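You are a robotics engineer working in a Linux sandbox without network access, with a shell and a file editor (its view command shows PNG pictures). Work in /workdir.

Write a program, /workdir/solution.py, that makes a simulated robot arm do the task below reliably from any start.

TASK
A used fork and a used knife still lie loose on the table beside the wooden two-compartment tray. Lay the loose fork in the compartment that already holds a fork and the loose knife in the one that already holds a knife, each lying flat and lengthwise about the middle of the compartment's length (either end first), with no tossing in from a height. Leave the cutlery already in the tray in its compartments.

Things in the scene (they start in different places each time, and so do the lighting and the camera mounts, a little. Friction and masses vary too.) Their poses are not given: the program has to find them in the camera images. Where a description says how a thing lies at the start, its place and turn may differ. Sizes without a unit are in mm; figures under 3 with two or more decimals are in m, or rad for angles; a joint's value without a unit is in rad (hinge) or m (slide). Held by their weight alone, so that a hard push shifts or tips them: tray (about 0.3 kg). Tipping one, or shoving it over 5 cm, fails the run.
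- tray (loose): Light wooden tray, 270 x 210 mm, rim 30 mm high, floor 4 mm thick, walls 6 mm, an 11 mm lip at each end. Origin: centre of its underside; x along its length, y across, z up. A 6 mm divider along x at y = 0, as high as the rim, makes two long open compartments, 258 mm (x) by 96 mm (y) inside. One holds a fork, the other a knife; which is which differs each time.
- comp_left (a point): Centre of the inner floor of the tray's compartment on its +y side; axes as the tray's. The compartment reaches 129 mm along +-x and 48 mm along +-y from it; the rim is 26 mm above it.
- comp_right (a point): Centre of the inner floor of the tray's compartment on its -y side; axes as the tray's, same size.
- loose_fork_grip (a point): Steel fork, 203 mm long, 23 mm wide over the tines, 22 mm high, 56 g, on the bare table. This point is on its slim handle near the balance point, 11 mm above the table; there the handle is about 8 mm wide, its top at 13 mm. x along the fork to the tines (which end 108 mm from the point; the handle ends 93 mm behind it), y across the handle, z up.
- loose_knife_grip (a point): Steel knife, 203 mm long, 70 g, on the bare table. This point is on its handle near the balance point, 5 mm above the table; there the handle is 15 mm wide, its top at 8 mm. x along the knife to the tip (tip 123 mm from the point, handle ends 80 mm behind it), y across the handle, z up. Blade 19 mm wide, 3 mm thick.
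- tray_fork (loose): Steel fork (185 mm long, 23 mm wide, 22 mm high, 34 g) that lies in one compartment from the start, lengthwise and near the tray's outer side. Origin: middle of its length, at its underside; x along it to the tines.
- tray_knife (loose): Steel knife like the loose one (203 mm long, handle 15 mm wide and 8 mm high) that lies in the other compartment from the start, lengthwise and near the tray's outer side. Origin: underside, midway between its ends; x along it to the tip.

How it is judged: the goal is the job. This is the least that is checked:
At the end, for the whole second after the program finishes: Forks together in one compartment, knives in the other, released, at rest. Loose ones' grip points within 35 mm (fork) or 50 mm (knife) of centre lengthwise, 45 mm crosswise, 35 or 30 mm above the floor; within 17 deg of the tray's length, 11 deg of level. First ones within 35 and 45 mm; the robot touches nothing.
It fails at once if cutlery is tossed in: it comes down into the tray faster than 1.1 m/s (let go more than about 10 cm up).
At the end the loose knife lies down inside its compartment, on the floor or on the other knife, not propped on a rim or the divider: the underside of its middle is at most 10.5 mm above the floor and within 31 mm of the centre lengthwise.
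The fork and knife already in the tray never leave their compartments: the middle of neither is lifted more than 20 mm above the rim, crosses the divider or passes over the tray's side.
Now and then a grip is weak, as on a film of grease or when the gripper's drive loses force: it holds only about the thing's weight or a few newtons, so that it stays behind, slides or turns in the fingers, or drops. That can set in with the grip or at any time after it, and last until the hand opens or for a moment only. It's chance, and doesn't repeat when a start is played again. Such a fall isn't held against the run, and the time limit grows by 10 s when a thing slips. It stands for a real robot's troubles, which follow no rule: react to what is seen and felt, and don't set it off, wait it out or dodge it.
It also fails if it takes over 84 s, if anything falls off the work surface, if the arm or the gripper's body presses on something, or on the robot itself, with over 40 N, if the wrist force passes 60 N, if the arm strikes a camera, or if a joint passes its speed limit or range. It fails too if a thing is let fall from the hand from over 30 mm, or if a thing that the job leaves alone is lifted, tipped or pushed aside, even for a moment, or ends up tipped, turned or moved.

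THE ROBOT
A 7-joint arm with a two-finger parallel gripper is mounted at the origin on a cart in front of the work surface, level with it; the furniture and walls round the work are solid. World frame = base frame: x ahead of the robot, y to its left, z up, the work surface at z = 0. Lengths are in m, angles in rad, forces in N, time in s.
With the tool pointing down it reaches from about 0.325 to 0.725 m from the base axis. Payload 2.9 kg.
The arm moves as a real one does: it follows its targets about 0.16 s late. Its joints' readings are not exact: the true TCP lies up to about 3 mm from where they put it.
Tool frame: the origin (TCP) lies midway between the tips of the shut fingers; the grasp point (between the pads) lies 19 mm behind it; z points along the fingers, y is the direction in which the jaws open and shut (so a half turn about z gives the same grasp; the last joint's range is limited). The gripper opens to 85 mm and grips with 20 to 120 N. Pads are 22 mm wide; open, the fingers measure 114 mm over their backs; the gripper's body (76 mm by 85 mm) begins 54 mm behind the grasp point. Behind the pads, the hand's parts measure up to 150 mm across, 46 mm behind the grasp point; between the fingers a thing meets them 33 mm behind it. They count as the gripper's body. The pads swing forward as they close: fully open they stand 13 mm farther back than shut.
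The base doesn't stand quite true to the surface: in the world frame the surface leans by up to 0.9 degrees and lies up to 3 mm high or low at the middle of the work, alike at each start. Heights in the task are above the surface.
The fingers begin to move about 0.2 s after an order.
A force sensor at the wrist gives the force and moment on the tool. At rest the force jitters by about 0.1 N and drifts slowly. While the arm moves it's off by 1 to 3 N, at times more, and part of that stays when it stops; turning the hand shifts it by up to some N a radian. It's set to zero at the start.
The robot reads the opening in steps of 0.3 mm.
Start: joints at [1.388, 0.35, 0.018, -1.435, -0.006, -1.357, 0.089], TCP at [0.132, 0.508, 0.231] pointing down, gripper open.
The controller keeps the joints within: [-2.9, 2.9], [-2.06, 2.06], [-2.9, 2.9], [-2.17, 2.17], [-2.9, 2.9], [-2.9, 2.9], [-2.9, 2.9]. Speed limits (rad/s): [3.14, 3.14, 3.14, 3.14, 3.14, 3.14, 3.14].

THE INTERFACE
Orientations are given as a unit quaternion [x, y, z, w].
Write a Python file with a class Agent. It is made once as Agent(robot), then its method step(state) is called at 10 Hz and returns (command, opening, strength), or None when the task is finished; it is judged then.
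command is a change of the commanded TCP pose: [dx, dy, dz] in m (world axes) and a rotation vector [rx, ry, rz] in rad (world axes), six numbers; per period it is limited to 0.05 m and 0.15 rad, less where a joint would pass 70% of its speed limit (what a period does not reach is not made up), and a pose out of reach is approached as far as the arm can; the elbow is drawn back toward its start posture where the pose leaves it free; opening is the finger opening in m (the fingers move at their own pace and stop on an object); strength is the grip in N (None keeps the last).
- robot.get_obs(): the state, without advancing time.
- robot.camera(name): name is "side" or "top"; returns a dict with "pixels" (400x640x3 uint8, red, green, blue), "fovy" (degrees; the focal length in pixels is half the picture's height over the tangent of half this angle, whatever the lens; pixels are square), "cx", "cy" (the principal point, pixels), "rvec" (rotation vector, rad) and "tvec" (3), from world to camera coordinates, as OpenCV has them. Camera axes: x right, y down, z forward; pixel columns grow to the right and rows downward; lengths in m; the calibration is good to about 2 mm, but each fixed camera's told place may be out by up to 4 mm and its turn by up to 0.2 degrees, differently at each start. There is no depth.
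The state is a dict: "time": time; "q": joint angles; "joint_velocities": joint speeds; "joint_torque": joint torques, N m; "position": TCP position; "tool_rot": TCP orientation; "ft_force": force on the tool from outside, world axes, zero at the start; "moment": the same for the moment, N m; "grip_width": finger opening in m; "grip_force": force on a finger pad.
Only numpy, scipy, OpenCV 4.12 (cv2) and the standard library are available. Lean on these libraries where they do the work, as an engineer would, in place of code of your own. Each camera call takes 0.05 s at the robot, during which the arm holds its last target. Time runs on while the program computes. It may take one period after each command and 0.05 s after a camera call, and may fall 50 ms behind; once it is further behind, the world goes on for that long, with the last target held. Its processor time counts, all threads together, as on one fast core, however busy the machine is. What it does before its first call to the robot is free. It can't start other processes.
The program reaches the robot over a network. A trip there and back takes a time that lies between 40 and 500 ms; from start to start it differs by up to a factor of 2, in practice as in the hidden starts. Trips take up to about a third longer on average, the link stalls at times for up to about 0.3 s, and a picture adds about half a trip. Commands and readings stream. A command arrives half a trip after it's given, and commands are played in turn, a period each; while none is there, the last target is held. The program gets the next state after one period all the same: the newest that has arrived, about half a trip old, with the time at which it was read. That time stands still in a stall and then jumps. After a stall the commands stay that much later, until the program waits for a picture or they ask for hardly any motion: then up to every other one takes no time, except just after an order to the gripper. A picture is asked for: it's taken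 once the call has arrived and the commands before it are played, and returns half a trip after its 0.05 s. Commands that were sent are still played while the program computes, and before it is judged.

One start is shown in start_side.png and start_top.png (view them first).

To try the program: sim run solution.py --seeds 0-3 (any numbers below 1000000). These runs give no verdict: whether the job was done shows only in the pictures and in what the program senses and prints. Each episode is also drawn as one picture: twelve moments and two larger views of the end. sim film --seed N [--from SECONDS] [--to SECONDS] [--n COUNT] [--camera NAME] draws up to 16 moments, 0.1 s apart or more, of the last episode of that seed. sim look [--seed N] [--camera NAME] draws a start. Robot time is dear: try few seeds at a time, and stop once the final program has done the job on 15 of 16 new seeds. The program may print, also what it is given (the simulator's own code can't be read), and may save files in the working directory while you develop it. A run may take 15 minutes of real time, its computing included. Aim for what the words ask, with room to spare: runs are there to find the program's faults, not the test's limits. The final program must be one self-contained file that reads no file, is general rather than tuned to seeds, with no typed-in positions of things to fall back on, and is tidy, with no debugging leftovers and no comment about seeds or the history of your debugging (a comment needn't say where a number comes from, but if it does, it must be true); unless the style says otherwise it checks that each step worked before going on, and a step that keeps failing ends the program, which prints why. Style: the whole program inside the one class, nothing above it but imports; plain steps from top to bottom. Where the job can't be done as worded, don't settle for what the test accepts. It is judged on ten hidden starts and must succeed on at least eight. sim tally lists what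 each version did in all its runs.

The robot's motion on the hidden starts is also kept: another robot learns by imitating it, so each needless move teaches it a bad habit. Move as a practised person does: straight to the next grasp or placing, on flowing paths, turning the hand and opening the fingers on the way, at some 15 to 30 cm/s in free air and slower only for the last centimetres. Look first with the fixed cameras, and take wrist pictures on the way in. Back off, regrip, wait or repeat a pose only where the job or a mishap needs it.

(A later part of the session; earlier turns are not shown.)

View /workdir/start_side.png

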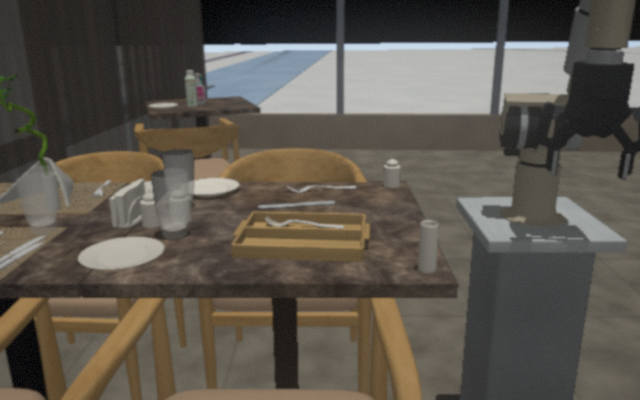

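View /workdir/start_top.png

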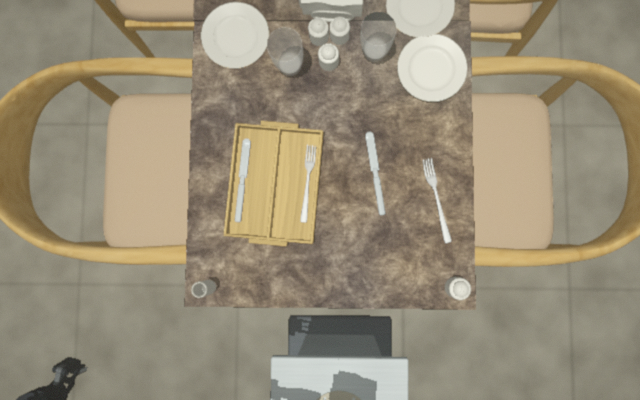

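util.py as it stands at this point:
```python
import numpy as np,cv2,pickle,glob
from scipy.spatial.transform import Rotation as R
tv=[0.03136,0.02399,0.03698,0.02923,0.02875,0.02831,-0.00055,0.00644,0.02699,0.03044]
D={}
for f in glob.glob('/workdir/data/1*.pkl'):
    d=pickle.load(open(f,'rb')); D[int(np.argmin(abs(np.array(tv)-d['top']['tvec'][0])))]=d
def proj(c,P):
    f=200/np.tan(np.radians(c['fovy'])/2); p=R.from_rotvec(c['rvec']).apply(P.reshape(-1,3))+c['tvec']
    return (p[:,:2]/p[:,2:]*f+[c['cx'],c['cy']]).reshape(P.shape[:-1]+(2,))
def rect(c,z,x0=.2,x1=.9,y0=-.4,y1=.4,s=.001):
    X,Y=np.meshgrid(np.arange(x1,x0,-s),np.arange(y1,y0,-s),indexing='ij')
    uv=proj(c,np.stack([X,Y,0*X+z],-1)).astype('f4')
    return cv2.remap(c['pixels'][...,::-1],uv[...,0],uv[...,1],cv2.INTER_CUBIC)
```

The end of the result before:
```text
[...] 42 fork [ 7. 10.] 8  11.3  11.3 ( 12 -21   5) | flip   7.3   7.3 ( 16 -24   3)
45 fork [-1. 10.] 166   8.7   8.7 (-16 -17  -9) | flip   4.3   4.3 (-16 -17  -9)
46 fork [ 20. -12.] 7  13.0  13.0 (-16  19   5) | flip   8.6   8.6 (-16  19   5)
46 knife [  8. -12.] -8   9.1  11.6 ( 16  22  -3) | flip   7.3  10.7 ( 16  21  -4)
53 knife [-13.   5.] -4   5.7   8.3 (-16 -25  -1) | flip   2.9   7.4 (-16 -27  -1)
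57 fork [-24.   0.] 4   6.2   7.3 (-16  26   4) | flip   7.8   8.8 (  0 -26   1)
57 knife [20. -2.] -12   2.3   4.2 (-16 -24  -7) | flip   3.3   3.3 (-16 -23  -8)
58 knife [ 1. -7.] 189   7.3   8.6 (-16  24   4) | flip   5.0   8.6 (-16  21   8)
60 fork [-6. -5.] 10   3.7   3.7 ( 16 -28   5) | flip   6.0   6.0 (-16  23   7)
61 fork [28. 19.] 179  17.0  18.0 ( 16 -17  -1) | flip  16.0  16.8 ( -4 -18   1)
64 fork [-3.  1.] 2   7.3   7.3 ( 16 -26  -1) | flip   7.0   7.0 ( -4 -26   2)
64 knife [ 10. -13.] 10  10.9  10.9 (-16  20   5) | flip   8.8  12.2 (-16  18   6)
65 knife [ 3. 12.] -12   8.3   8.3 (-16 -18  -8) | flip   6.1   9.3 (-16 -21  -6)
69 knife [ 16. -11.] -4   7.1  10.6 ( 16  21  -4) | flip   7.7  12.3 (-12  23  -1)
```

```bash
cd /workdir; cat > solution.py <<'E'
import cv2
import numpy as np
from scipy.spatial.transform import Rotation


class Agent:
    """Lays the loose fork and knife beside their like in the two-compartment tray.

    A pose on the table is (x, y, yaw) of a thing's middle, with yaw pointing to the tines
    or the tip. The hand always points down; its pose is (x, y, z, yaw). Units: m, rad, N.
    """

    # Cutlery. The outlines give the half width along the piece, from its middle, in mm.
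    LENGTH = 0.203
    FIRST_LENGTH = {"fork": 0.185, "knife": 0.203}
    OUTLINE = {
        "fork": ([-101, -95, -10, 15, 32, 42, 55, 101], [6.5, 7.5, 4, 3, 3.5, 9, 11.5, 11.5]),
        "knife": ([-101, -11, -9, 5, 8, 88, 96, 101], [7.5, 7.5, 5, 5, 9.5, 9.5, 7.5, 3]),
    }
    GRIP_AT = {"fork": -0.0075, "knife": -0.0215}
    HANDLE_TOP = {"fork": 0.013, "knife": 0.008}

    # Tray.
    TRAY_HALF = np.array([0.135, 0.105])
    COMPARTMENT_HALF = np.array([0.129, 0.048])
    COMPARTMENT_Y = 0.051
    FLOOR, RIM = 0.004, 0.030

    # Robot.
    START_TCP = (0.132, 0.508, 0.231)
    PAD_HALF_WIDTH, PAD_THICKNESS = 0.011, 0.009
    APPROACH_OPENING = 0.036
    STRENGTH = 30.0
    CARRY_HEIGHT = 0.11
    TOUCH_FORCE = 2.5
    TRIES = 4

    def __init__(self, robot):
        cv2.setNumThreads(1)
        self.robot = robot
        self.state = None
        self.target = None      # the commanded pose of the hand
        self.opening = 0.085
        self.surface = None     # height of the table as last felt
        self.tray = None
        self.side = {}          # kind: +1 or -1, the side of the tray it belongs on
        self.first = {}         # kind: pose of the piece that was in the tray from the start
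        self.loose = {}         # kind: pose of the piece to be laid in
        self.grain = np.random.default_rng(0).normal(0, 0.03, (400, 400)).astype(np.float32)
        self.commands = self.job()

    def step(self, state):
        self.state = state
        try:
            return next(self.commands, None)
        except RuntimeError as reason:
            print("Stopped:", reason)
            return None

    # ------------------------------------------------------------------ the job

    def job(self):
        tool_x = Rotation.from_quat(self.state["tool_rot"]).apply([1, 0, 0])
        self.target = np.array([*self.START_TCP, np.arctan2(tool_x[1], tool_x[0])])
        self.survey()
        tries = {kind: 0 for kind in self.loose}
        while True:
            todo = [kind for kind in self.loose if not self.is_laid(kind)]
            if not todo:
                print("Both pieces lie in their compartments.")
                return
            todo.sort(key=lambda kind: -self.loose[kind][1])
            for kind in todo:
                tries[kind] += 1
                if tries[kind] > self.TRIES:
                    raise RuntimeError(f"the {kind} is not in place after {self.TRIES} tries")
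                hold = yield from self.pick(kind)
                if hold is None or not (yield from self.place(kind, *hold)):
                    break
            yield from self.clear_view()
            self.survey()

    def pick(self, kind):
        """Grip a loose piece. Returns (place along it, its yaw to the hand, width) or None."""
        pose = self.loose[kind]
        along, opening, height = self.plan_grip(kind)
        spot = self.to_world(pose, [along, 0])
        yaw = self.tray[2] + self.wrap(pose[2] - self.tray[2], np.pi)
        yield from self.glide(spot, self.just_above(height), yaw, opening)

        touched = yield from self.feel_down(height - 0.012)
        if touched is not None:
            if height == 0 and abs(touched) < 0.008:
                self.surface = touched
            yield self.command([*self.target[:2], touched + 0.005, yaw])

        self.opening = 0.0
        width = yield from self.fingers_at_rest()
        if abs(width - 2 * self.half_width(kind, along)) > 0.0045:
            print(f"The fingers shut to {width * 1000:.1f} mm, which is not the {kind}'s handle.")
            yield from self.release(opening)
            return None
        return along, pose[2] - yaw, width

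    def place(self, kind, along, turn, width):
        """Carry the held piece to its compartment and lay it down. Returns whether it did."""
        pose, entry = self.plan_place(kind, along, turn)
        spot = self.to_world(pose, [along, 0])
        yaw = self.tray[2] + self.wrap(pose[2] - turn - self.tray[2])
        for order in self.glide(spot, self.just_above(self.FLOOR + 0.002), yaw, 0.0, entry):
            if self.state["grip_width"] < 0.003:
                print(f"The {kind} slipped out of the fingers.")
                return False
            yield order

        touched = yield from self.feel_down(self.FLOOR - 0.010)
        if touched is not None:
            yield self.command([*self.target[:2], touched + 0.002, yaw])
        yield from self.release(width + 0.006)
        self.loose[kind] = pose
        return True

    def clear_view(self):
        """Draw the hand up and back towards the base, out of the top camera's way."""
        spot = self.target[:2] * 0.36 / np.linalg.norm(self.target[:2])
        yield from self.glide(spot, 0.16, self.target[3], self.APPROACH_OPENING)
        yield self.command(self.target)

    # ------------------------------------------------------------------ planning

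    def is_laid(self, kind):
        """Whether a piece lies lengthwise in its compartment, clear of the rims."""
        home = self.compartment(self.side[kind])
        pose = self.loose[kind]
        ends = self.to_local(home, self.to_world(pose, [[-0.1, 0], [0.1, 0]]))
        inside = (abs(ends) < self.COMPARTMENT_HALF + [0.001, -0.003]).all()
        return inside and abs(self.wrap(pose[2] - home[2], np.pi)) < np.radians(15)

    def plan_grip(self, kind):
        """Where along a piece to grip, how far to open, and the height it lies at there.

        The balance point is best; another place or a narrower opening is taken only if
        the fingers would come down on a rim or on other cutlery.
        """
        pose = self.loose[kind]
        options = []
        for shift in np.arange(-0.04, 0.021, 0.005):
            along = self.GRIP_AT[kind] + shift
            height = self.lying_height(kind, along)
            handle = 2 * self.half_width(kind, along)
            for opening in np.linspace(self.APPROACH_OPENING, handle + 0.007, 3):
                reach = opening / 2 + self.PAD_THICKNESS + 0.003
                x, y = np.meshgrid(np.linspace(-1, 1, 9) * (self.PAD_HALF_WIDTH + 0.003),
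                                   np.linspace(-reach, reach, 21))
                under = self.ground(self.to_world(pose, np.c_[along + x.ravel(), y.ravel()]), kind)
                cost = np.maximum(under - height, 0)
                cost = cost.max() + 10 * cost.mean() + 0.05 * abs(shift) - 0.05 * opening
                options.append((cost, along, opening, height))
        return min(options)[1:]

    def lying_height(self, kind, along):
        """Height of a piece's underside, taken as a straight bar on whatever is beneath it."""
        s = np.linspace(-0.1, 0.1, 68)
        under = self.ground(self.to_world(self.loose[kind], np.c_[s, 0 * s]), kind)
        balance = self.GRIP_AT[kind]
        i, j = (k.ravel() for k in np.meshgrid(*map(np.flatnonzero, (s < balance, s > balance))))
        slope = (under[j] - under[i]) / (s[j] - s[i])
        best = np.argmax(under[i] + slope * (balance - s[i]))
        return under[i[best]] + slope[best] * (along - s[i[best]])

    def ground(self, points, kind):
        """Height of the table, the tray or the cutlery other than the loose `kind` at points."""
        x, y = abs(self.to_local(self.tray, points)).T
        height = np.where((x < self.TRAY_HALF[0]) & (y < self.TRAY_HALF[1]), self.RIM, 0.0)
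        height[(x < 0.146) & (y < 0.045)] = self.RIM
        inside = np.c_[x, abs(y - self.COMPARTMENT_Y)] < self.COMPARTMENT_HALF
        height[inside.all(axis=1)] = self.FLOOR
        others = [*self.first.items(), *(item for item in self.loose.items() if item[0] != kind)]
        for other, pose in others:
            x, y = self.to_local(pose, points).T
            height[(abs(y) < self.half_width(other, x)) & (height < self.RIM)] += self.HANDLE_TOP[other]
        return height

    def plan_place(self, kind, along, turn):
        """The pose in the compartment with most room for piece and fingers, and the way in.

        The way in is a sideways offset that keeps the fingers off the rim as they pass it.
        """
        home = self.compartment(self.side[kind])
        heading = np.sign(np.cos(turn))
        x = np.arange(-0.128, 0.129, 0.004)
        first_x, first_y = self.to_local(home, self.first[kind][:2])
        first_yaw = self.first[kind][2] - home[2]
        first_line = first_y + (x - first_x) * np.tan(first_yaw)
        first_half = self.half_width(
            kind, (x - first_x) / np.cos(first_yaw) * self.LENGTH / self.FIRST_LENGTH[kind])

        dx, dy, yaw = (grid.reshape(-1, 1) for grid in np.meshgrid(
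            np.linspace(-0.014, 0.014, 5), np.arange(-0.030, 0.0305, 0.001),
            np.radians(np.arange(-10, 11, 2))))
        line = dy + (x - dx) * np.tan(yaw)
        s = heading * (x - dx) / np.cos(yaw)
        half = np.where(abs(s - along) < self.PAD_HALF_WIDTH + 0.002,
                        self.half_width(kind, along) + self.PAD_THICKNESS + 0.001,
                        self.half_width(kind, s))
        away = np.sign(dy - first_y - (dx - first_x) * np.tan(first_yaw))
        to_wall = np.nanmin(self.COMPARTMENT_HALF[1] - abs(line) - half, axis=1)
        to_first = np.nanmin(away * (line - first_line) - half - first_half, axis=1)
        room = np.minimum(to_wall + 0.002, to_first)
        best = np.argmax(np.minimum(room, 0.010) + 0.2 * room
                         - 0.07 * abs(dx[:, 0]) - 0.008 * abs(yaw[:, 0]))

        middle = self.to_world(home, [dx[best, 0], dy[best, 0]])
        pose = np.r_[middle, home[2] + yaw[best, 0] + (0 if heading > 0 else np.pi)]
        offset = -np.sign(dy[best, 0]) * max(0.010 - to_wall[best], 0)
        return pose, self.to_world(home, [0, offset]) - home[:2]

    def just_above(self, height):
        """Where the hand slows down to feel for something that should be at this height."""
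        return height + (0.009 if self.surface is None else self.surface + 0.005)

    # ------------------------------------------------------------------ motion

    def command(self, target):
        change = np.subtract(target, self.target)
        self.target = np.array(target, dtype=float)
        return np.r_[change[:3], 0, 0, change[3]], self.opening, self.STRENGTH

    def glide(self, spot, z, yaw, opening, entry=(0, 0)):
        """Rise, cross and sink to a pose in one arch that is upright below the tray's rim.

        The fingers take up `opening` on the way across. The hand passes the rim `entry`
        aside from its goal.
        """
        start = self.target.copy()
        way = spot + entry - start[:2]
        top = max(self.CARRY_HEIGHT, z)
        rise_by = max(top - start[2], 0)
        rise = self.ramp(rise_by / 0.025, 4)
        cross = self.ramp(max(np.linalg.norm(way) / 0.029, abs(yaw - start[3]) / 0.12), 6)
        sink = self.ramp((top - z) / 0.020, 5)
        cross_at = np.searchsorted(start[2] + rise_by * rise, self.RIM + 0.010)
        sink_lead = np.searchsorted((top - z) * sink, top - self.RIM - 0.025)
        sink_at = max(cross_at + len(cross) - 1 - sink_lead, len(rise) - 2)
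        ticks = np.arange(max(sink_at + len(sink), cross_at + len(cross)))
        rise, cross, sink = (np.interp(ticks - at, np.arange(len(part)), part, left=0)
                             for at, part in ((0, rise), (cross_at, cross), (sink_at, sink)))

        heights = start[2] + rise_by * rise + (top - start[2] - rise_by) * cross + (z - top) * sink
        places = start[:2] + np.outer(cross, way)
        radius = np.linalg.norm(places, axis=1)
        bow = min(0.40, radius[0], radius[-1]) - radius.min()   # stay out of the base's near zone
        places *= (1 + 4 * cross * (1 - cross) * bow / radius)[:, None]
        places -= np.outer((sink > 0) * np.clip((self.RIM - heights) / 0.010, 0, 1), entry)
        for place, height, share in zip(places, heights, cross):
            if share > 0:
                self.opening = opening
            yield self.command([*place, height, start[3] + share * (yaw - start[3])])

    @staticmethod
    def ramp(periods, easing):
        """Shares of a move, period by period, at even speed with an eased start and end."""
        speed = np.convolve(np.ones(max(int(np.ceil(periods)), 1)), np.hanning(easing + 2)[1:-1])
        return np.cumsum(speed) / speed.sum()

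    def feel_down(self, lowest):
        """Sink slowly until the hand meets something. Returns that height, or None."""
        forces = [self.state["ft_force"][2]]
        while self.target[2] > lowest:
            force, z = self.state["ft_force"][2], self.state["position"][2]
            if force - np.median(forces) > self.TOUCH_FORCE:
                return z
            forces.append(force)
            # The arm is stiff, so the command must never run far ahead of the hand.
            pace = 0.0012 if z - self.target[2] < 0.0045 else 0.0004
            yield self.command(self.target - [0, 0, pace, 0])
        return None

    def fingers_at_rest(self):
        """Wait until the closing fingers have stopped. Returns their width."""
        before = earlier = self.state
        while self.state["time"] - before["time"] < 2.0:
            yield self.command(self.target)
            width = self.state["grip_width"]
            if self.state["time"] > earlier["time"]:
                if width < before["grip_width"] - 0.002 and earlier["grip_width"] - width < 0.001:
                    break
                earlier = self.state
        return self.state["grip_width"]

    def release(self, opening):
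        self.opening = opening
        began = self.state["time"]
        while self.state["grip_width"] < opening - 0.003:
            if self.state["time"] - began > 3.0:
                raise RuntimeError("the fingers do not open")
            yield self.command(self.target)

    # ------------------------------------------------------------------ seeing

    def survey(self):
        """Find the tray and all four pieces in a picture from the top camera."""
        shot = self.robot.camera("top")
        view = self.projection(shot)
        red, green, blue = cv2.split(shot["pixels"].astype(np.float32))
        wood = np.clip(((green - blue) / (green + 20) - 0.12) / 0.14, 0, 1)
        steel = np.clip((blue - 0.6 * red - 15) / 55, 0, 1)
        table = np.array([0.53, 0.0])

        score, self.tray = self.find(wood, view, self.tray_shape(), self.RIM, table, 0.30,
                                     np.radians(np.arange(-90, 90, 5)))
        if score < 0.5:
            raise RuntimeError("the tray is not to be seen")

        def find_first(kind, centre, reach, yaws):
            shape = self.cutlery_shape(kind, self.FIRST_LENGTH[kind])
            return self.find(steel, view, shape, self.FLOOR + 0.007, centre, reach, yaws)

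        if not self.side:
            yaws = self.tray[2] + np.radians(np.r_[-20:21:4, 160:201:4])
            seen = {(kind, side): find_first(kind, self.compartment(side)[:2], 0.04, yaws)
                    for kind in self.OUTLINE for side in (1, -1)}
            fork_side = max((1, -1), key=lambda side: seen["fork", side][0] + seen["knife", -side][0])
            self.side = {"fork": fork_side, "knife": -fork_side}
            firsts = {kind: seen[kind, side] for kind, side in self.side.items()}
        else:
            firsts = {kind: find_first(kind, pose[:2], 0.008, pose[2] + np.radians([-4, 0, 4]))
                      for kind, pose in self.first.items()}
        for kind, (score, pose) in firsts.items():
            if score > 0.5:
                self.first[kind] = pose
                self.erase(steel, view, kind, self.FIRST_LENGTH[kind], pose, self.FLOOR + 0.007)
            elif kind not in self.first:
                raise RuntimeError(f"there is no {kind} to be seen in the tray")

        missing = list(self.OUTLINE)
        while missing:
            seen = {kind: self.find(steel, view, self.cutlery_shape(kind, self.LENGTH), 0.009,
                                    table, 0.34, np.radians(np.arange(0, 360, 4)))
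                    for kind in missing}
            kind = max(missing, key=lambda kind: seen[kind][0])
            score, pose = seen[kind]
            if score < 0.55:
                raise RuntimeError(f"the loose {kind} is not to be seen")
            self.loose[kind] = pose
            self.erase(steel, view, kind, self.LENGTH, pose, 0.009)
            missing.remove(kind)

    @staticmethod
    def projection(shot):
        """The 3 x 4 matrix from world points to pixels."""
        focal = shot["pixels"].shape[0] / 2 / np.tan(np.radians(shot["fovy"]) / 2)
        lens = np.array([[focal, 0, shot["cx"]], [0, focal, shot["cy"]], [0, 0, 1]])
        return lens @ np.c_[Rotation.from_rotvec(shot["rvec"]).as_matrix(), shot["tvec"]]

    def find(self, image, view, shape, z, centre, reach, yaws):
        """Best (score, pose) of a shape lying level at height z: a coarse, then a fine search."""
        _, pose = self.match(image, view, shape, 0.004, z, centre, reach, yaws)
        yaws = pose[2] + np.radians(np.arange(-3, 3.1, 0.5))
        return self.match(image, view, shape, 0.001, z, pose[:2], 0.006, yaws)

    def match(self, image, view, shape, cell, z, centre, reach, yaws):
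        """Correlate a shape with the picture, resampled on a level grid turned to each yaw."""
        template = cv2.resize(shape, None, fx=0.001 / cell, fy=0.001 / cell,
                              interpolation=cv2.INTER_AREA)
        margin = int(np.ceil(reach / cell))
        size = np.array(template.shape[::-1]) + 2 * margin
        best = (-1.0, None)
        for yaw in yaws:
            axes = cell * self.turning(yaw)
            corner = centre - axes @ (size - 1) / 2
            to_pixels = view @ np.vstack([np.c_[axes, corner], [0, 0, z], [0, 0, 1]])
            patch = cv2.warpPerspective(image, to_pixels, tuple(size),
                                        flags=cv2.INTER_LINEAR | cv2.WARP_INVERSE_MAP)
            patch += self.grain[:size[1], :size[0]]     # so that blank areas score low
            _, score, _, at = cv2.minMaxLoc(cv2.matchTemplate(patch, template, cv2.TM_CCOEFF_NORMED))
            if score > best[0]:
                best = score, np.r_[centre + axes @ np.subtract(at, margin), yaw]
        return best

    def erase(self, image, view, kind, length, pose, z):
        """Blank a piece that has been found, so that it is not found again."""
        s, half = np.array(self.OUTLINE[kind]) / 1000
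        s = s * (length + 0.004) / self.LENGTH
        outline = self.to_world(pose, np.c_[np.r_[s, s[::-1]], np.r_[half, -half[::-1]]])
        pixels = np.c_[outline, np.full(len(outline), z), np.ones(len(outline))] @ view.T
        cv2.fillPoly(image, [np.round(16 * pixels[:, :2] / pixels[:, 2:]).astype(np.int32)], 0, shift=4)

    def tray_shape(self):
        """The tray with its lips from above, at 1 mm a pixel."""
        x, y = np.meshgrid(abs(np.arange(-159.5, 160)) / 1000, abs(np.arange(-119.5, 120)) / 1000)
        shape = (x < self.TRAY_HALF[0]) & (y < self.TRAY_HALF[1]) | (x < 0.146) & (y < 0.045)
        return cv2.GaussianBlur(shape.astype(np.float32), (0, 0), 1.5)

    def cutlery_shape(self, kind, length):
        """A piece from above, at 1 mm a pixel."""
        x, y = np.meshgrid(np.arange(-113.5, 114) / 1000, np.arange(-17.5, 18) / 1000)
        x *= self.LENGTH / length
        shape = (abs(y) < self.half_width(kind, x)).astype(np.float32)
        if kind == "fork":
            shape[x > 0.062] *= 0.7     # the ground shows between the tines
        return cv2.GaussianBlur(shape, (0, 0), 1.5)

    # ------------------------------------------------------------------ geometry

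    def half_width(self, kind, along):
        """Half the width of a piece at a distance from its middle; NaN beyond its ends."""
        return np.interp(along * 1000, *self.OUTLINE[kind], left=np.nan, right=np.nan) / 1000

    def compartment(self, side):
        return np.r_[self.to_world(self.tray, [0, side * self.COMPARTMENT_Y]), self.tray[2]]

    def to_world(self, pose, points):
        return pose[:2] + np.asarray(points) @ self.turning(pose[2]).T

    def to_local(self, pose, points):
        return (points - pose[:2]) @ self.turning(pose[2])

    @staticmethod
    def turning(yaw):
        return np.array([[np.cos(yaw), -np.sin(yaw)], [np.sin(yaw), np.cos(yaw)]])

    @staticmethod
    def wrap(angle, period=2 * np.pi):
        return (angle + period / 2) % period - period / 2
E
cat > devtail.py <<'E'

import pickle, os, time as _t
Base=Agent
class Rob:
    def __init__(s,r,a): s.r=r; s.a=a
    def camera(s,n):
        c=s.r.camera(n); s.a.pics.append((n,c,s.a.state,s.a.target.copy(),s.r.get_obs())); return c
    def get_obs(s): return s.r.get_obs()
class Agent(Base):
    def __init__(s,r):
        s.pics=[]; s.log=[]; s.aim={}; super().__init__(Rob(r,s)); s.tag=None
    def P(s,*a): print('%.1f'%s.state['time'],*a)
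    def step(s,st):
        c=super().step(st); s.log.append((st,s.target.copy(),s.opening))
        c=s.fault(c)
        if c is None: pickle.dump((s.log,s.pics),open('/workdir/data/run_%s.pk'%s.tag,'wb'))
        return c
    def fault(s,c): return c
    def survey(s,*a):
        try: return super().survey(*a)
        finally:
            if s.tag is None: s.tag='%d_%d'%tuple(s.tray[:2]*1000); s.P('tag',s.tag)
            for k in s.loose:
                h=s.compartment(s.side[k]); f=lambda p:np.r_[s.to_local(h,p[:2])*1000,np.degrees(s.wrap(p[2]-h[2],np.pi))].round(1)
                s.P(k,'first',f(s.first[k]),'loose',f(s.loose[k]),'aim',f(s.aim[k]) if k in s.aim else '')
    def plan_place(s,k,*a):
        r=super().plan_place(k,*a); s.aim[k]=r[0]; return r
    def feel_down(s,*a,**k):
        t=s.state['time']; r=yield from super().feel_down(*a,**k); s.P('touch',r and round(r*1000,1),'at',(s.target[:2]*1000).round(),'err',((s.state['position']-s.target[:3])*1000).round(1),'took %.1f'%(s.state['time']-t),'w %.1f'%(s.state['grip_width']*1000)); return r
    def fingers_at_rest(s):
        r=yield from super().fingers_at_rest(); s.P('grip %.1f z %.1f F %.1f'%(r*1000,s.state['position'][2]*1000,s.state['ft_force'][2])); return r
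E
cat > show.py <<'E'
import sys
from util import *
np.set_printoptions(suppress=True,linewidth=200,precision=1)
log,pics=pickle.load(open(f'data/run_{sys.argv[1]}.pk','rb'))
for st,p,o in log:
  if float(sys.argv[2])<=st['time']<=float(sys.argv[3]): print('%.2f'%st['time'],p[:3]*1000,'%.2f'%p[3],st['position']*1000,st['ft_force'],'%.1f %.1f %.1f'%(o*1000,st['grip_width']*1000,st['grip_force']))
E
cat solution.py devtail.py > dev.py; sim run dev.py --seeds 0-2
```

```text
seed 0: ran (22.32 s, 0.63 s of it while the program computed)
  peaks (forces smoothed over 0.04 s; joint_speed as a share of its limit): {'wrist_N': 16.1, 'joint_speed': 0.42}
  printed:
    0.0 tag 538_226
    0.0 knife first [ 5.4 11.9  7.5] loose [ 175.3 -538.5   14. ] aim 
    0.0 fork first [-3.8 12.6  9.5] loose [  84.8 -237.8  -76. ] aim 
    5.1 touch -0.0 at [580. -79.] err [-0.3  0.2  3.8] took 1.2 w 35.9
    5.8 grip 6.2 z 5.0 F -0.7
    9.0 touch 7.7 at [548. 146.] err [-0.2 -0.4  4. ] took 0.8 w 5.9
    13.2 touch 0.2 at [ 618. -283.] err [-0.1  0.1  4.8] took 1.0 w 35.9
    13.9 grip 14.0 z 1.5 F 14.7
    18.2 touch 3.8 at [528. 255.] err [-0.2  0.2  3.8] took 1.2 w 14.0
    20.4 knife first [ 4.2 11.5  7. ] loose [  8.2 -23.    0.5] aim [  8.2 -23.1  -0.5]
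    20.4 fork first [-4.8 12.4  9.5] loose [ 14.  -27.3   2. ] aim [ 14.3 -26.1   1.5]
    Both pieces lie in their compartments.
seed 1: ran (20.7 s, 0.64 s of it while the program computed)
  peaks (forces smoothed over 0.04 s; joint_speed as a share of its limit): {'wrist_N': 33.96, 'joint_speed': 0.56}
  printed:
    0.0 tag 569_206
    0.0 knife first [-8.2 -7.9 -7. ] loose [ -51.8 -241.8   12.5] aim 
    0.0 fork first [-11.4   0.6  11. ] loose [-164.8 -335.3   78.5] aim 
    4.9 touch 0.0 at [523.   3.] err [0.  0.2 3.8] took 1.2 w 35.9
    5.6 grip 13.7 z 3.9 F -0.5
    7.9 touch 22.2 at [545. 281.] err [ 0.6  0.5 11.5] took 0.1 w 13.7
    12.1 touch 1.6 at [ 456. -206.] err [-0.1  0.   3.8] took 0.8 w 35.9
    12.8 grip 5.9 z 4.2 F -0.3
    16.6 touch 4.1 at [587. 129.] err [-0.2  0.1  3.9] took 1.3 w 5.9
    18.9 knife first [-7.1 -7.1 -7. ] loose [ 8.2 29.5  0.5] aim [ 7. 26.  0.]
    18.9 fork first [-13.6   5.2  13.5] loose [  6.  -23.    6.5] aim [ 14. -27.   6.]
    Both pieces lie in their compartments.
seed 2: ran (21.21 s, 0.61 s of it while the program computed)
  peaks (forces smoothed over 0.04 s; joint_speed as a share of its limit): {'wrist_N': 22.09, 'joint_speed': 0.35}
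  printed:
    0.0 tag 547_173
    0.0 knife first [ 2. 28. -1.] loose [  93.4 -437.6    1.5] aim 
    0.0 fork first [ -5.  -24.   -1.5] loose [  72.3 -186.3   23. ] aim 
    5.1 touch -0.2 at [583. -73.] err [-0.7  0.1  2.4] took 1.1 w 35.9
    5.9 grip 5.9 z 4.7 F -0.3
    8.6 touch 8.1 at [535. 140.] err [ 2.2 -1.   3.3] took 0.7 w 5.9
    12.4 touch 0.4 at [ 571. -220.] err [ 1.8 -0.7  4. ] took 0.9 w 35.9
    13.1 grip 14.0 z 1.8 F 9.2
    17.0 touch 4.0 at [530. 211.] err [ 1.5 -0.7  4.6] took 1.2 w 14.0
    19.3 knife first [ 2.  28.1 -1. ] loose [ -0.2 -15.8   0.5] aim [  1. -15.   0.]
    19.3 fork first [ -4. -25.  -1.] loose [ 3.6 18.2  1. ] aim [ 1. 17.  0.]
    Both pieces lie in their compartments.
seed 0 drawn, picture: /workdir/pics/film_14_0.png
seed 1 drawn, picture: /workdir/pics/film_14_1.png
seed 2 drawn, picture: /workdir/pics/film_14_2.png
3 run
```

```bash
cd /workdir; python3 show.py 569_206 4 9.5; echo; python3 show.py 538_226 12 14.6;  python3 show.py 538_226 17.5 19.3; sim film --seed 1 --from 7.2 --to 8.8 --n 9 --camera side
```

View /workdir/pics/film_14_1.png

```text
4.08 [523.1   2.8   4.6] 0.35 [523.3   3.    9.2] [-0.1  0.3 -0.1] 36.0 35.9 0.0
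4.17 [523.1   2.8   3.4] 0.35 [523.1   3.1   7.9] [0.  0.1 0. ] 36.0 35.9 0.0
4.28 [523.1   2.8   2.2] 0.35 [523.    3.2   6.6] [ 0.1  0.1 -0.1] 36.0 35.9 0.0
4.38 [523.1   2.8   1. ] 0.35 [523.    3.1   5.3] [-0.1  0.2  0.1] 36.0 35.9 0.0
4.47 [523.1   2.8  -0.2] 0.35 [522.9   3.1   4.1] [-0.2 -0.  -0. ] 36.0 35.9 0.0
4.58 [523.1   2.8  -1.4] 0.35 [523.   3.   3.] [0.2 0.  0. ] 36.0 35.9 0.0
4.67 [523.1   2.8  -2.6] 0.35 [523.   3.   2.] [-0.1 -0.1 -0.1] 36.0 35.9 0.0
4.78 [523.1   2.8  -3.8] 0.35 [523.1   3.    0.9] [-0.1  0.1  0.2] 36.0 35.9 0.0
4.88 [523.1   2.8   5. ] 0.35 [523.1   3.    0. ] [0.2 0.2 2.4] 36.0 35.9 0.5
4.97 [523.1   2.8   5. ] 0.35 [523.1   3.   -0.1] [-2.1  0.5 15.6] 0.0 35.9 7.6
5.08 [523.1   2.8   5. ] 0.35 [523.1   3.   -0.2] [-5.4  0.5 24.3] 0.0 35.9 12.1
5.17 [523.1   2.8   5. ] 0.35 [523.2   3.1   0. ] [ 0.3 -0.1  5.2] 0.0 35.9 2.5
5.28 [523.1   2.8   5. ] 0.35 [522.8   2.8   0.1] [0.6 0.1 0.1] 0.0 35.3 0.0
5.38 [523.1   2.8   5. ] 0.35 [522.    3.1   1.5] [-0.   0.2 -0.3] 0.0 21.4 0.0
5.48 [523.1   2.8   5. ] 0.35 [522.2   2.9   3. ] [-0.2  0.1 -0.5] 0.0 13.7 33.6
5.58 [523.1   2.8   7.9] 0.35 [522.4   2.9   3.9] [ 0.1 -0.  -0.5] 0.0 13.7 33.6
5.67 [523.1   2.8  18.4] 0.35 [522.6   2.9   4.5] [-0.1  0.1 -0.6] 0.0 13.7 33.6
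5.78 [523.1   2.8  36.5] 0.35 [522.8   3.    5.3] [-0.3  0.2 -0.7] 0.0 13.7 33.6
5.88 [520.6   4.3  57.5] 0.35 [522.2   2.8   8.1] [-0.2  0.  -1.1] 0.0 13.7 33.6
5.97 [510.3  10.2  78.5] 0.34 [519.8   2.4  15.3] [-1.1 -0.3 -1.6] 0.0 13.7 33.6
6.08 [489.4  22.5  96.6] 0.33 [518.6   2.6  29.5] [ 0.5 -0.5 -0.3] 0.0 13.7 33.6
6.17 [462.3  39.6 107.1] 0.32 [517.8   3.   48.2] [ 0.4 -0.8 -0.4] 0.0 13.7 33.6
6.28 [437.3  58.6 110. ] 0.29 [513.    9.5  69.7] [ 2.4 -0.4 -0.2] 0.0 13.7 33.6
6.38 [421.   77.8 110. ] 0.27 [497.8  19.8  88.8] [-0.1 -0.1 -0.4] 0.0 13.7 33.6
6.47 [414.8  97.5 110. ] 0.25 [475.6  35.  102. ] [ 0.8 -0.6 -0.8] 0.0 13.7 33.6
6.58 [418.5 119.2 110. ] 0.23 [451.1  52.9 108.9] [-0.9  0.3  0.4] 0.0 13.7 33.6
6.67 [431.8 144.3 110. ] 0.21 [431.5  72.7 111.3] [-1.2 -0.9 -0.4] 0.0 13.7 33.6
6.78 [454.1 174.  110. ] 0.19 [421.4  91.7 112.3] [-1.3 -0.5 -0.9] 0.0 13.7 33.6
6.88 [483.1 207.3 108.4] 0.16 [418.8 111.4 112.2] [-0.5 -0.9 -1.3] 0.0 13.7 33.6
6.98 [512.1 238.8 101.8] 0.15 [429.1 137.1 113.4] [-1.2 -0.7 -0.6] 0.0 13.7 33.6
7.08 [533.3 261.5  88.6] 0.14 [446.  162.5 113.9] [-0.8  0.   0.5] 0.0 13.7 33.6
7.17 [543.6 272.4  70.4] 0.13 [470.9 193.5 113. ] [-1.3  0.6 -0.6] 0.0 13.7 33.6
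7.28 [546.1 275.1  50.6] 0.13 [497.6 224.5 108.1] [ 0.3 -0.6 -0.6] 0.0 13.7 33.6
7.38 [546.1 275.1  32.5] 0.13 [519.9 249.8  97.5] [-0.2  0.6  0.2] 0.0 13.7 33.6
7.47 [545.4 280.5  19.3] 0.13 [532.4 264.8  81.7] [0.2 0.5 0.7] 0.0 13.7 33.6
7.57 [545.4 280.5  12.7] 0.13 [538.6 271.9  65. ] [-0.2  0.2 -0.8] 0.0 13.7 33.6
7.67 [545.4 280.5  11. ] 0.13 [542.1 275.7  45.9] [ 0.1 -0.9 -0.8] 0.0 13.7 33.6
7.78 [545.4 280.5  10.6] 0.13 [544.8 279.2  30. ] [-0.3 -0.6 -0.6] 0.0 13.7 33.6
7.88 [545.4 280.5  24.2] 0.13 [546.  281.   22.2] [-0.7  0.3 14.8] 0.0 13.7 43.0
7.98 [545.4 280.5  24.2] 0.13 [546.5 281.2  21.5] [-8.4 -4.2 33.1] 19.7 13.7 52.2
8.07 [545.4 280.5  24.2] 0.13 [546.5 281.2  21.5] [-9.  -4.5 33.2] 19.7 13.7 52.4
8.18 [545.4 280.5  24.2] 0.13 [546.3 281.2  22. ] [-2.1 -2.5 18.1] 19.7 13.7 44.1
8.28 [545.4 280.5  24.2] 0.13 [546.1 280.8  22.3] [ 0.3 -0.6 11.4] 19.7 15.1 7.5
8.38 [545.4 280.5  27.1] 0.13 [546.3 278.6  22.3] [-1.3  0.9 10.9] 19.7 19.6 5.2
8.47 [545.4 280.5  37.9] 0.13 [546.3 278.7  22.4] [ 0.2 -0.7  8.9] 19.7 19.6 4.4
8.57 [544.2 278.6  56.4] 0.13 [546.3 278.6  22.4] [-0.1  0.1  6.5] 36.0 19.6 3.3
8.68 [539.3 270.5  77.8] 0.15 [545.1 278.2  23.3] [-0.4 -0.3 -1.3] 36.0 19.6 0.0
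8.78 [528.6 253.2  96.3] 0.19 [542.8 277.8  32.6] [ 0.   0.1 -1.1] 36.0 19.6 0.0
8.88 [512.9 227.5 107. ] 0.25 [543.2 277.5  49.9] [ 1.2  0.4 -1. ] 36.0 21.1 0.0
8.98 [494.8 197.7 110. ] 0.32 [541.1 274.5  71.9] [0.9 0.4 0.7] 36.0 35.0 0.0
9.07 [477.3 168.1 110. ] 0.40 [532.9 265.1  89.5] [-0.3  1.6  0.1] 36.0 35.9 0.0
9.18 [461.4 140.2 110. ] 0.47 [520.2 242.5 102.9] [0.6 1.1 0.7] 36.0 35.9 0.0
9.28 [447.5 113.9 110. ] 0.55 [503.1 213.5 110.4] [0.6 0.5 1. ] 36.0 35.9 0.0
9.38 [435.5  89.  110. ] 0.63 [488.3 186.6 112.8] [-0.8 -0.8 -0. ] 36.0 35.9 0.0
9.47 [425.7  65.2 110. ] 0.70 [472.2 158.  113.7] [-0.6 -0.1 -0.3] 36.0 35.9 0.0

12.03 [ 618.5 -283.1    6.4] 0.10 [ 612.2 -275.9   60.9] [ 0.9 -0.5 -0.8] 36.0 35.9 0.0
12.13 [ 618.5 -283.1    5. ] 0.10 [ 616.1 -280.8   44.2] [ 0.8 -1.  -0.3] 36.0 35.9 0.0
12.23 [ 618.5 -283.1    4.6] 0.10 [ 619.2 -282.3   29.3] [ 0.5 -0.2 -0.1] 36.0 35.9 0.0
12.33 [ 618.5 -283.1    4.2] 0.10 [ 621.1 -283.3   19. ] [ 0.8 -0.   0.4] 36.0 35.9 0.0
12.43 [ 618.5 -283.1    3.8] 0.10 [ 620.2 -283.1   11.6] [ 0.3 -0.1 -0.3] 36.0 35.9 0.0
12.53 [ 618.5 -283.1    2.6] 0.10 [ 619.5 -283.1    8.1] [0.6 0.2 0. ] 36.0 35.9 0.0
12.63 [ 618.5 -283.1    1.4] 0.10 [ 619.1 -283.1    6.3] [ 0.4 -0.1  0.2] 36.0 35.9 0.0
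12.73 [ 618.5 -283.1    0.2] 0.10 [ 618.8 -283.1    5.2] [ 0.4 -0.3  0.1] 36.0 35.9 0.0
12.83 [ 618.5 -283.1   -1. ] 0.10 [ 618.6 -283.1    4.1] [ 0.6 -0.2  0.2] 36.0 35.9 0.0
12.93 [ 618.5 -283.1   -2.2] 0.10 [ 618.5 -283.     2.8] [ 0.6 -0.4  0.1] 36.0 35.9 0.0
13.03 [ 618.5 -283.1   -3.4] 0.10 [ 618.4 -283.     1.6] [ 0.7 -0.5  0.2] 36.0 35.9 0.0
13.13 [ 618.5 -283.1   -4.6] 0.10 [ 618.3 -283.     0.3] [ 0.6 -0.3  0.3] 36.0 35.9 0.0
13.23 [ 618.5 -283.1    5.2] 0.10 [ 618.3 -283.     0.2] [0.7 0.1 5. ] 36.0 35.9 2.5
13.33 [ 618.5 -283.1    5.2] 0.10 [ 618.3 -283.     0.1] [-1.1  1.1 11.4] 0.0 35.9 5.7
13.43 [ 618.5 -283.1    5.2] 0.10 [ 618.4 -283.     0.1] [-2.6  1.5 14.7] 0.0 35.9 7.2
13.53 [ 618.5 -283.1    5.2] 0.10 [ 618.4 -283.     0.1] [-1.8  1.2 14.7] 0.0 35.9 7.3
13.62 [ 618.5 -283.1    5.2] 0.10 [ 618.3 -282.9    0.1] [ 0.9 -0.4 11.5] 0.0 35.9 5.7
13.73 [ 618.5 -283.1    5.2] 0.10 [ 618.  -282.2    0.8] [ 0.8  0.5 15. ] 0.0 27.9 7.6
13.82 [ 618.5 -283.1    5.2] 0.10 [ 618.1 -280.8    1.4] [-1.7  4.6 19.5] 0.0 14.3 22.0
13.93 [ 618.5 -283.1    8.1] 0.10 [ 618.1 -280.8    1.5] [-0.8  0.9 14.7] 0.0 14.0 36.5
14.03 [ 618.5 -283.1   18.5] 0.10 [ 618.1 -280.8    1.5] [-1.5  1.1 13.5] 0.0 14.0 36.0
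14.13 [ 618.5 -283.1   36.6] 0.10 [ 618.1 -280.8    1.5] [-0.8  0.6 11.7] 0.0 14.0 35.4
14.22 [ 616.5 -280.8   57.6] 0.10 [ 618.1 -280.8    1.6] [ 0.5 -0.3  5.3] 0.0 14.0 32.9
14.33 [ 608.4 -271.2   78.5] 0.09 [ 615.4 -280.3    3.9] [ 0.4 -0.1 -1.9] 0.0 14.0 30.5
14.43 [ 590.9 -250.7   96.6] 0.09 [ 613.2 -281.4   16.8] [ 0.   0.1 -2.6] 0.0 14.0 30.5
14.53 [ 565.2 -220.8  107.1] 0.08 [ 614.7 -281.9   37.5] [ 1.   0.2 -0.7] 0.0 14.0 30.5
17.53 [528.  254.9   7.2] -0.15 [529.4 252.8  11.6] [ 0.4 -0.7 -1.5] 0.0 14.0 30.5
17.63 [528.  254.9   6. ] -0.15 [529.4 252.5  10.8] [ 0.5 -0.2 -1. ] 0.0 14.0 30.7
17.73 [528.  254.9   4.8] -0.15 [529.  252.9   9.7] [ 0.2 -0.4 -1.1] 0.0 14.0 30.5
17.83 [528.  254.9   3.6] -0.15 [528.5 253.9   8.5] [ 0.3 -0.1 -0.8] 0.0 14.0 30.5
17.93 [528.  254.9   2.4] -0.15 [528.2 254.6   7.3] [ 0.5 -0.2 -0.7] 0.0 14.0 30.5
18.03 [528.  254.9   1.2] -0.15 [528.1 254.9   6.2] [ 0.5 -0.4 -0.6] 0.0 14.0 30.5
18.13 [528.  254.9  -0. ] -0.15 [528.1 255.2   5. ] [ 0.5 -0.3 -0.7] 0.0 14.0 30.5
18.23 [528.  254.9   5.8] -0.15 [527.8 255.    3.8] [ 0.2 -0.5  4.4] 0.0 14.0 33.7
18.33 [528.  254.9   5.8] -0.15 [527.8 255.1   3.7] [-1.5 -1.4 11. ] 20.0 14.0 35.7
18.43 [528.  254.9   5.8] -0.15 [527.8 255.1   3.6] [-2.2 -1.8 15.1] 20.0 14.0 37.2
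18.53 [528.  254.9   5.8] -0.15 [527.8 255.1   3.6] [-0.3 -1.1 13. ] 20.0 14.0 36.5
18.63 [528.  254.9   5.8] -0.15 [527.8 255.1   3.7] [ 1.3 -0.5 11.3] 20.0 14.0 36.0
18.73 [528.  254.9   8.8] -0.15 [528.  257.1   3.5] [3.6 0.6 7.9] 20.0 19.6 3.9
18.83 [528.  254.9  19.8] -0.15 [527.6 257.4   3.5] [ 2.8 -0.3  3.2] 20.0 19.9 1.6
18.93 [528.  254.9  38.8] -0.15 [526.5 257.1   3.5] [3.6 0.3 4.1] 20.0 19.9 2.2
19.03 [526.7 254.2  60.8] -0.15 [524.8 255.7   3.6] [ 1.  -0.1  0.2] 36.0 19.9 0.2
19.13 [520.8 251.4  82.9] -0.15 [523.8 254.8   8.4] [-0.  -0.6 -1.2] 36.0 19.9 0.1
19.23 [508.1 245.2 104.9] -0.15 [525.4 254.9  23. ] [-0.3 -0.1 -0.2] 36.0 19.9 0.0
picture: /workdir/pics/part_0_1.png
```

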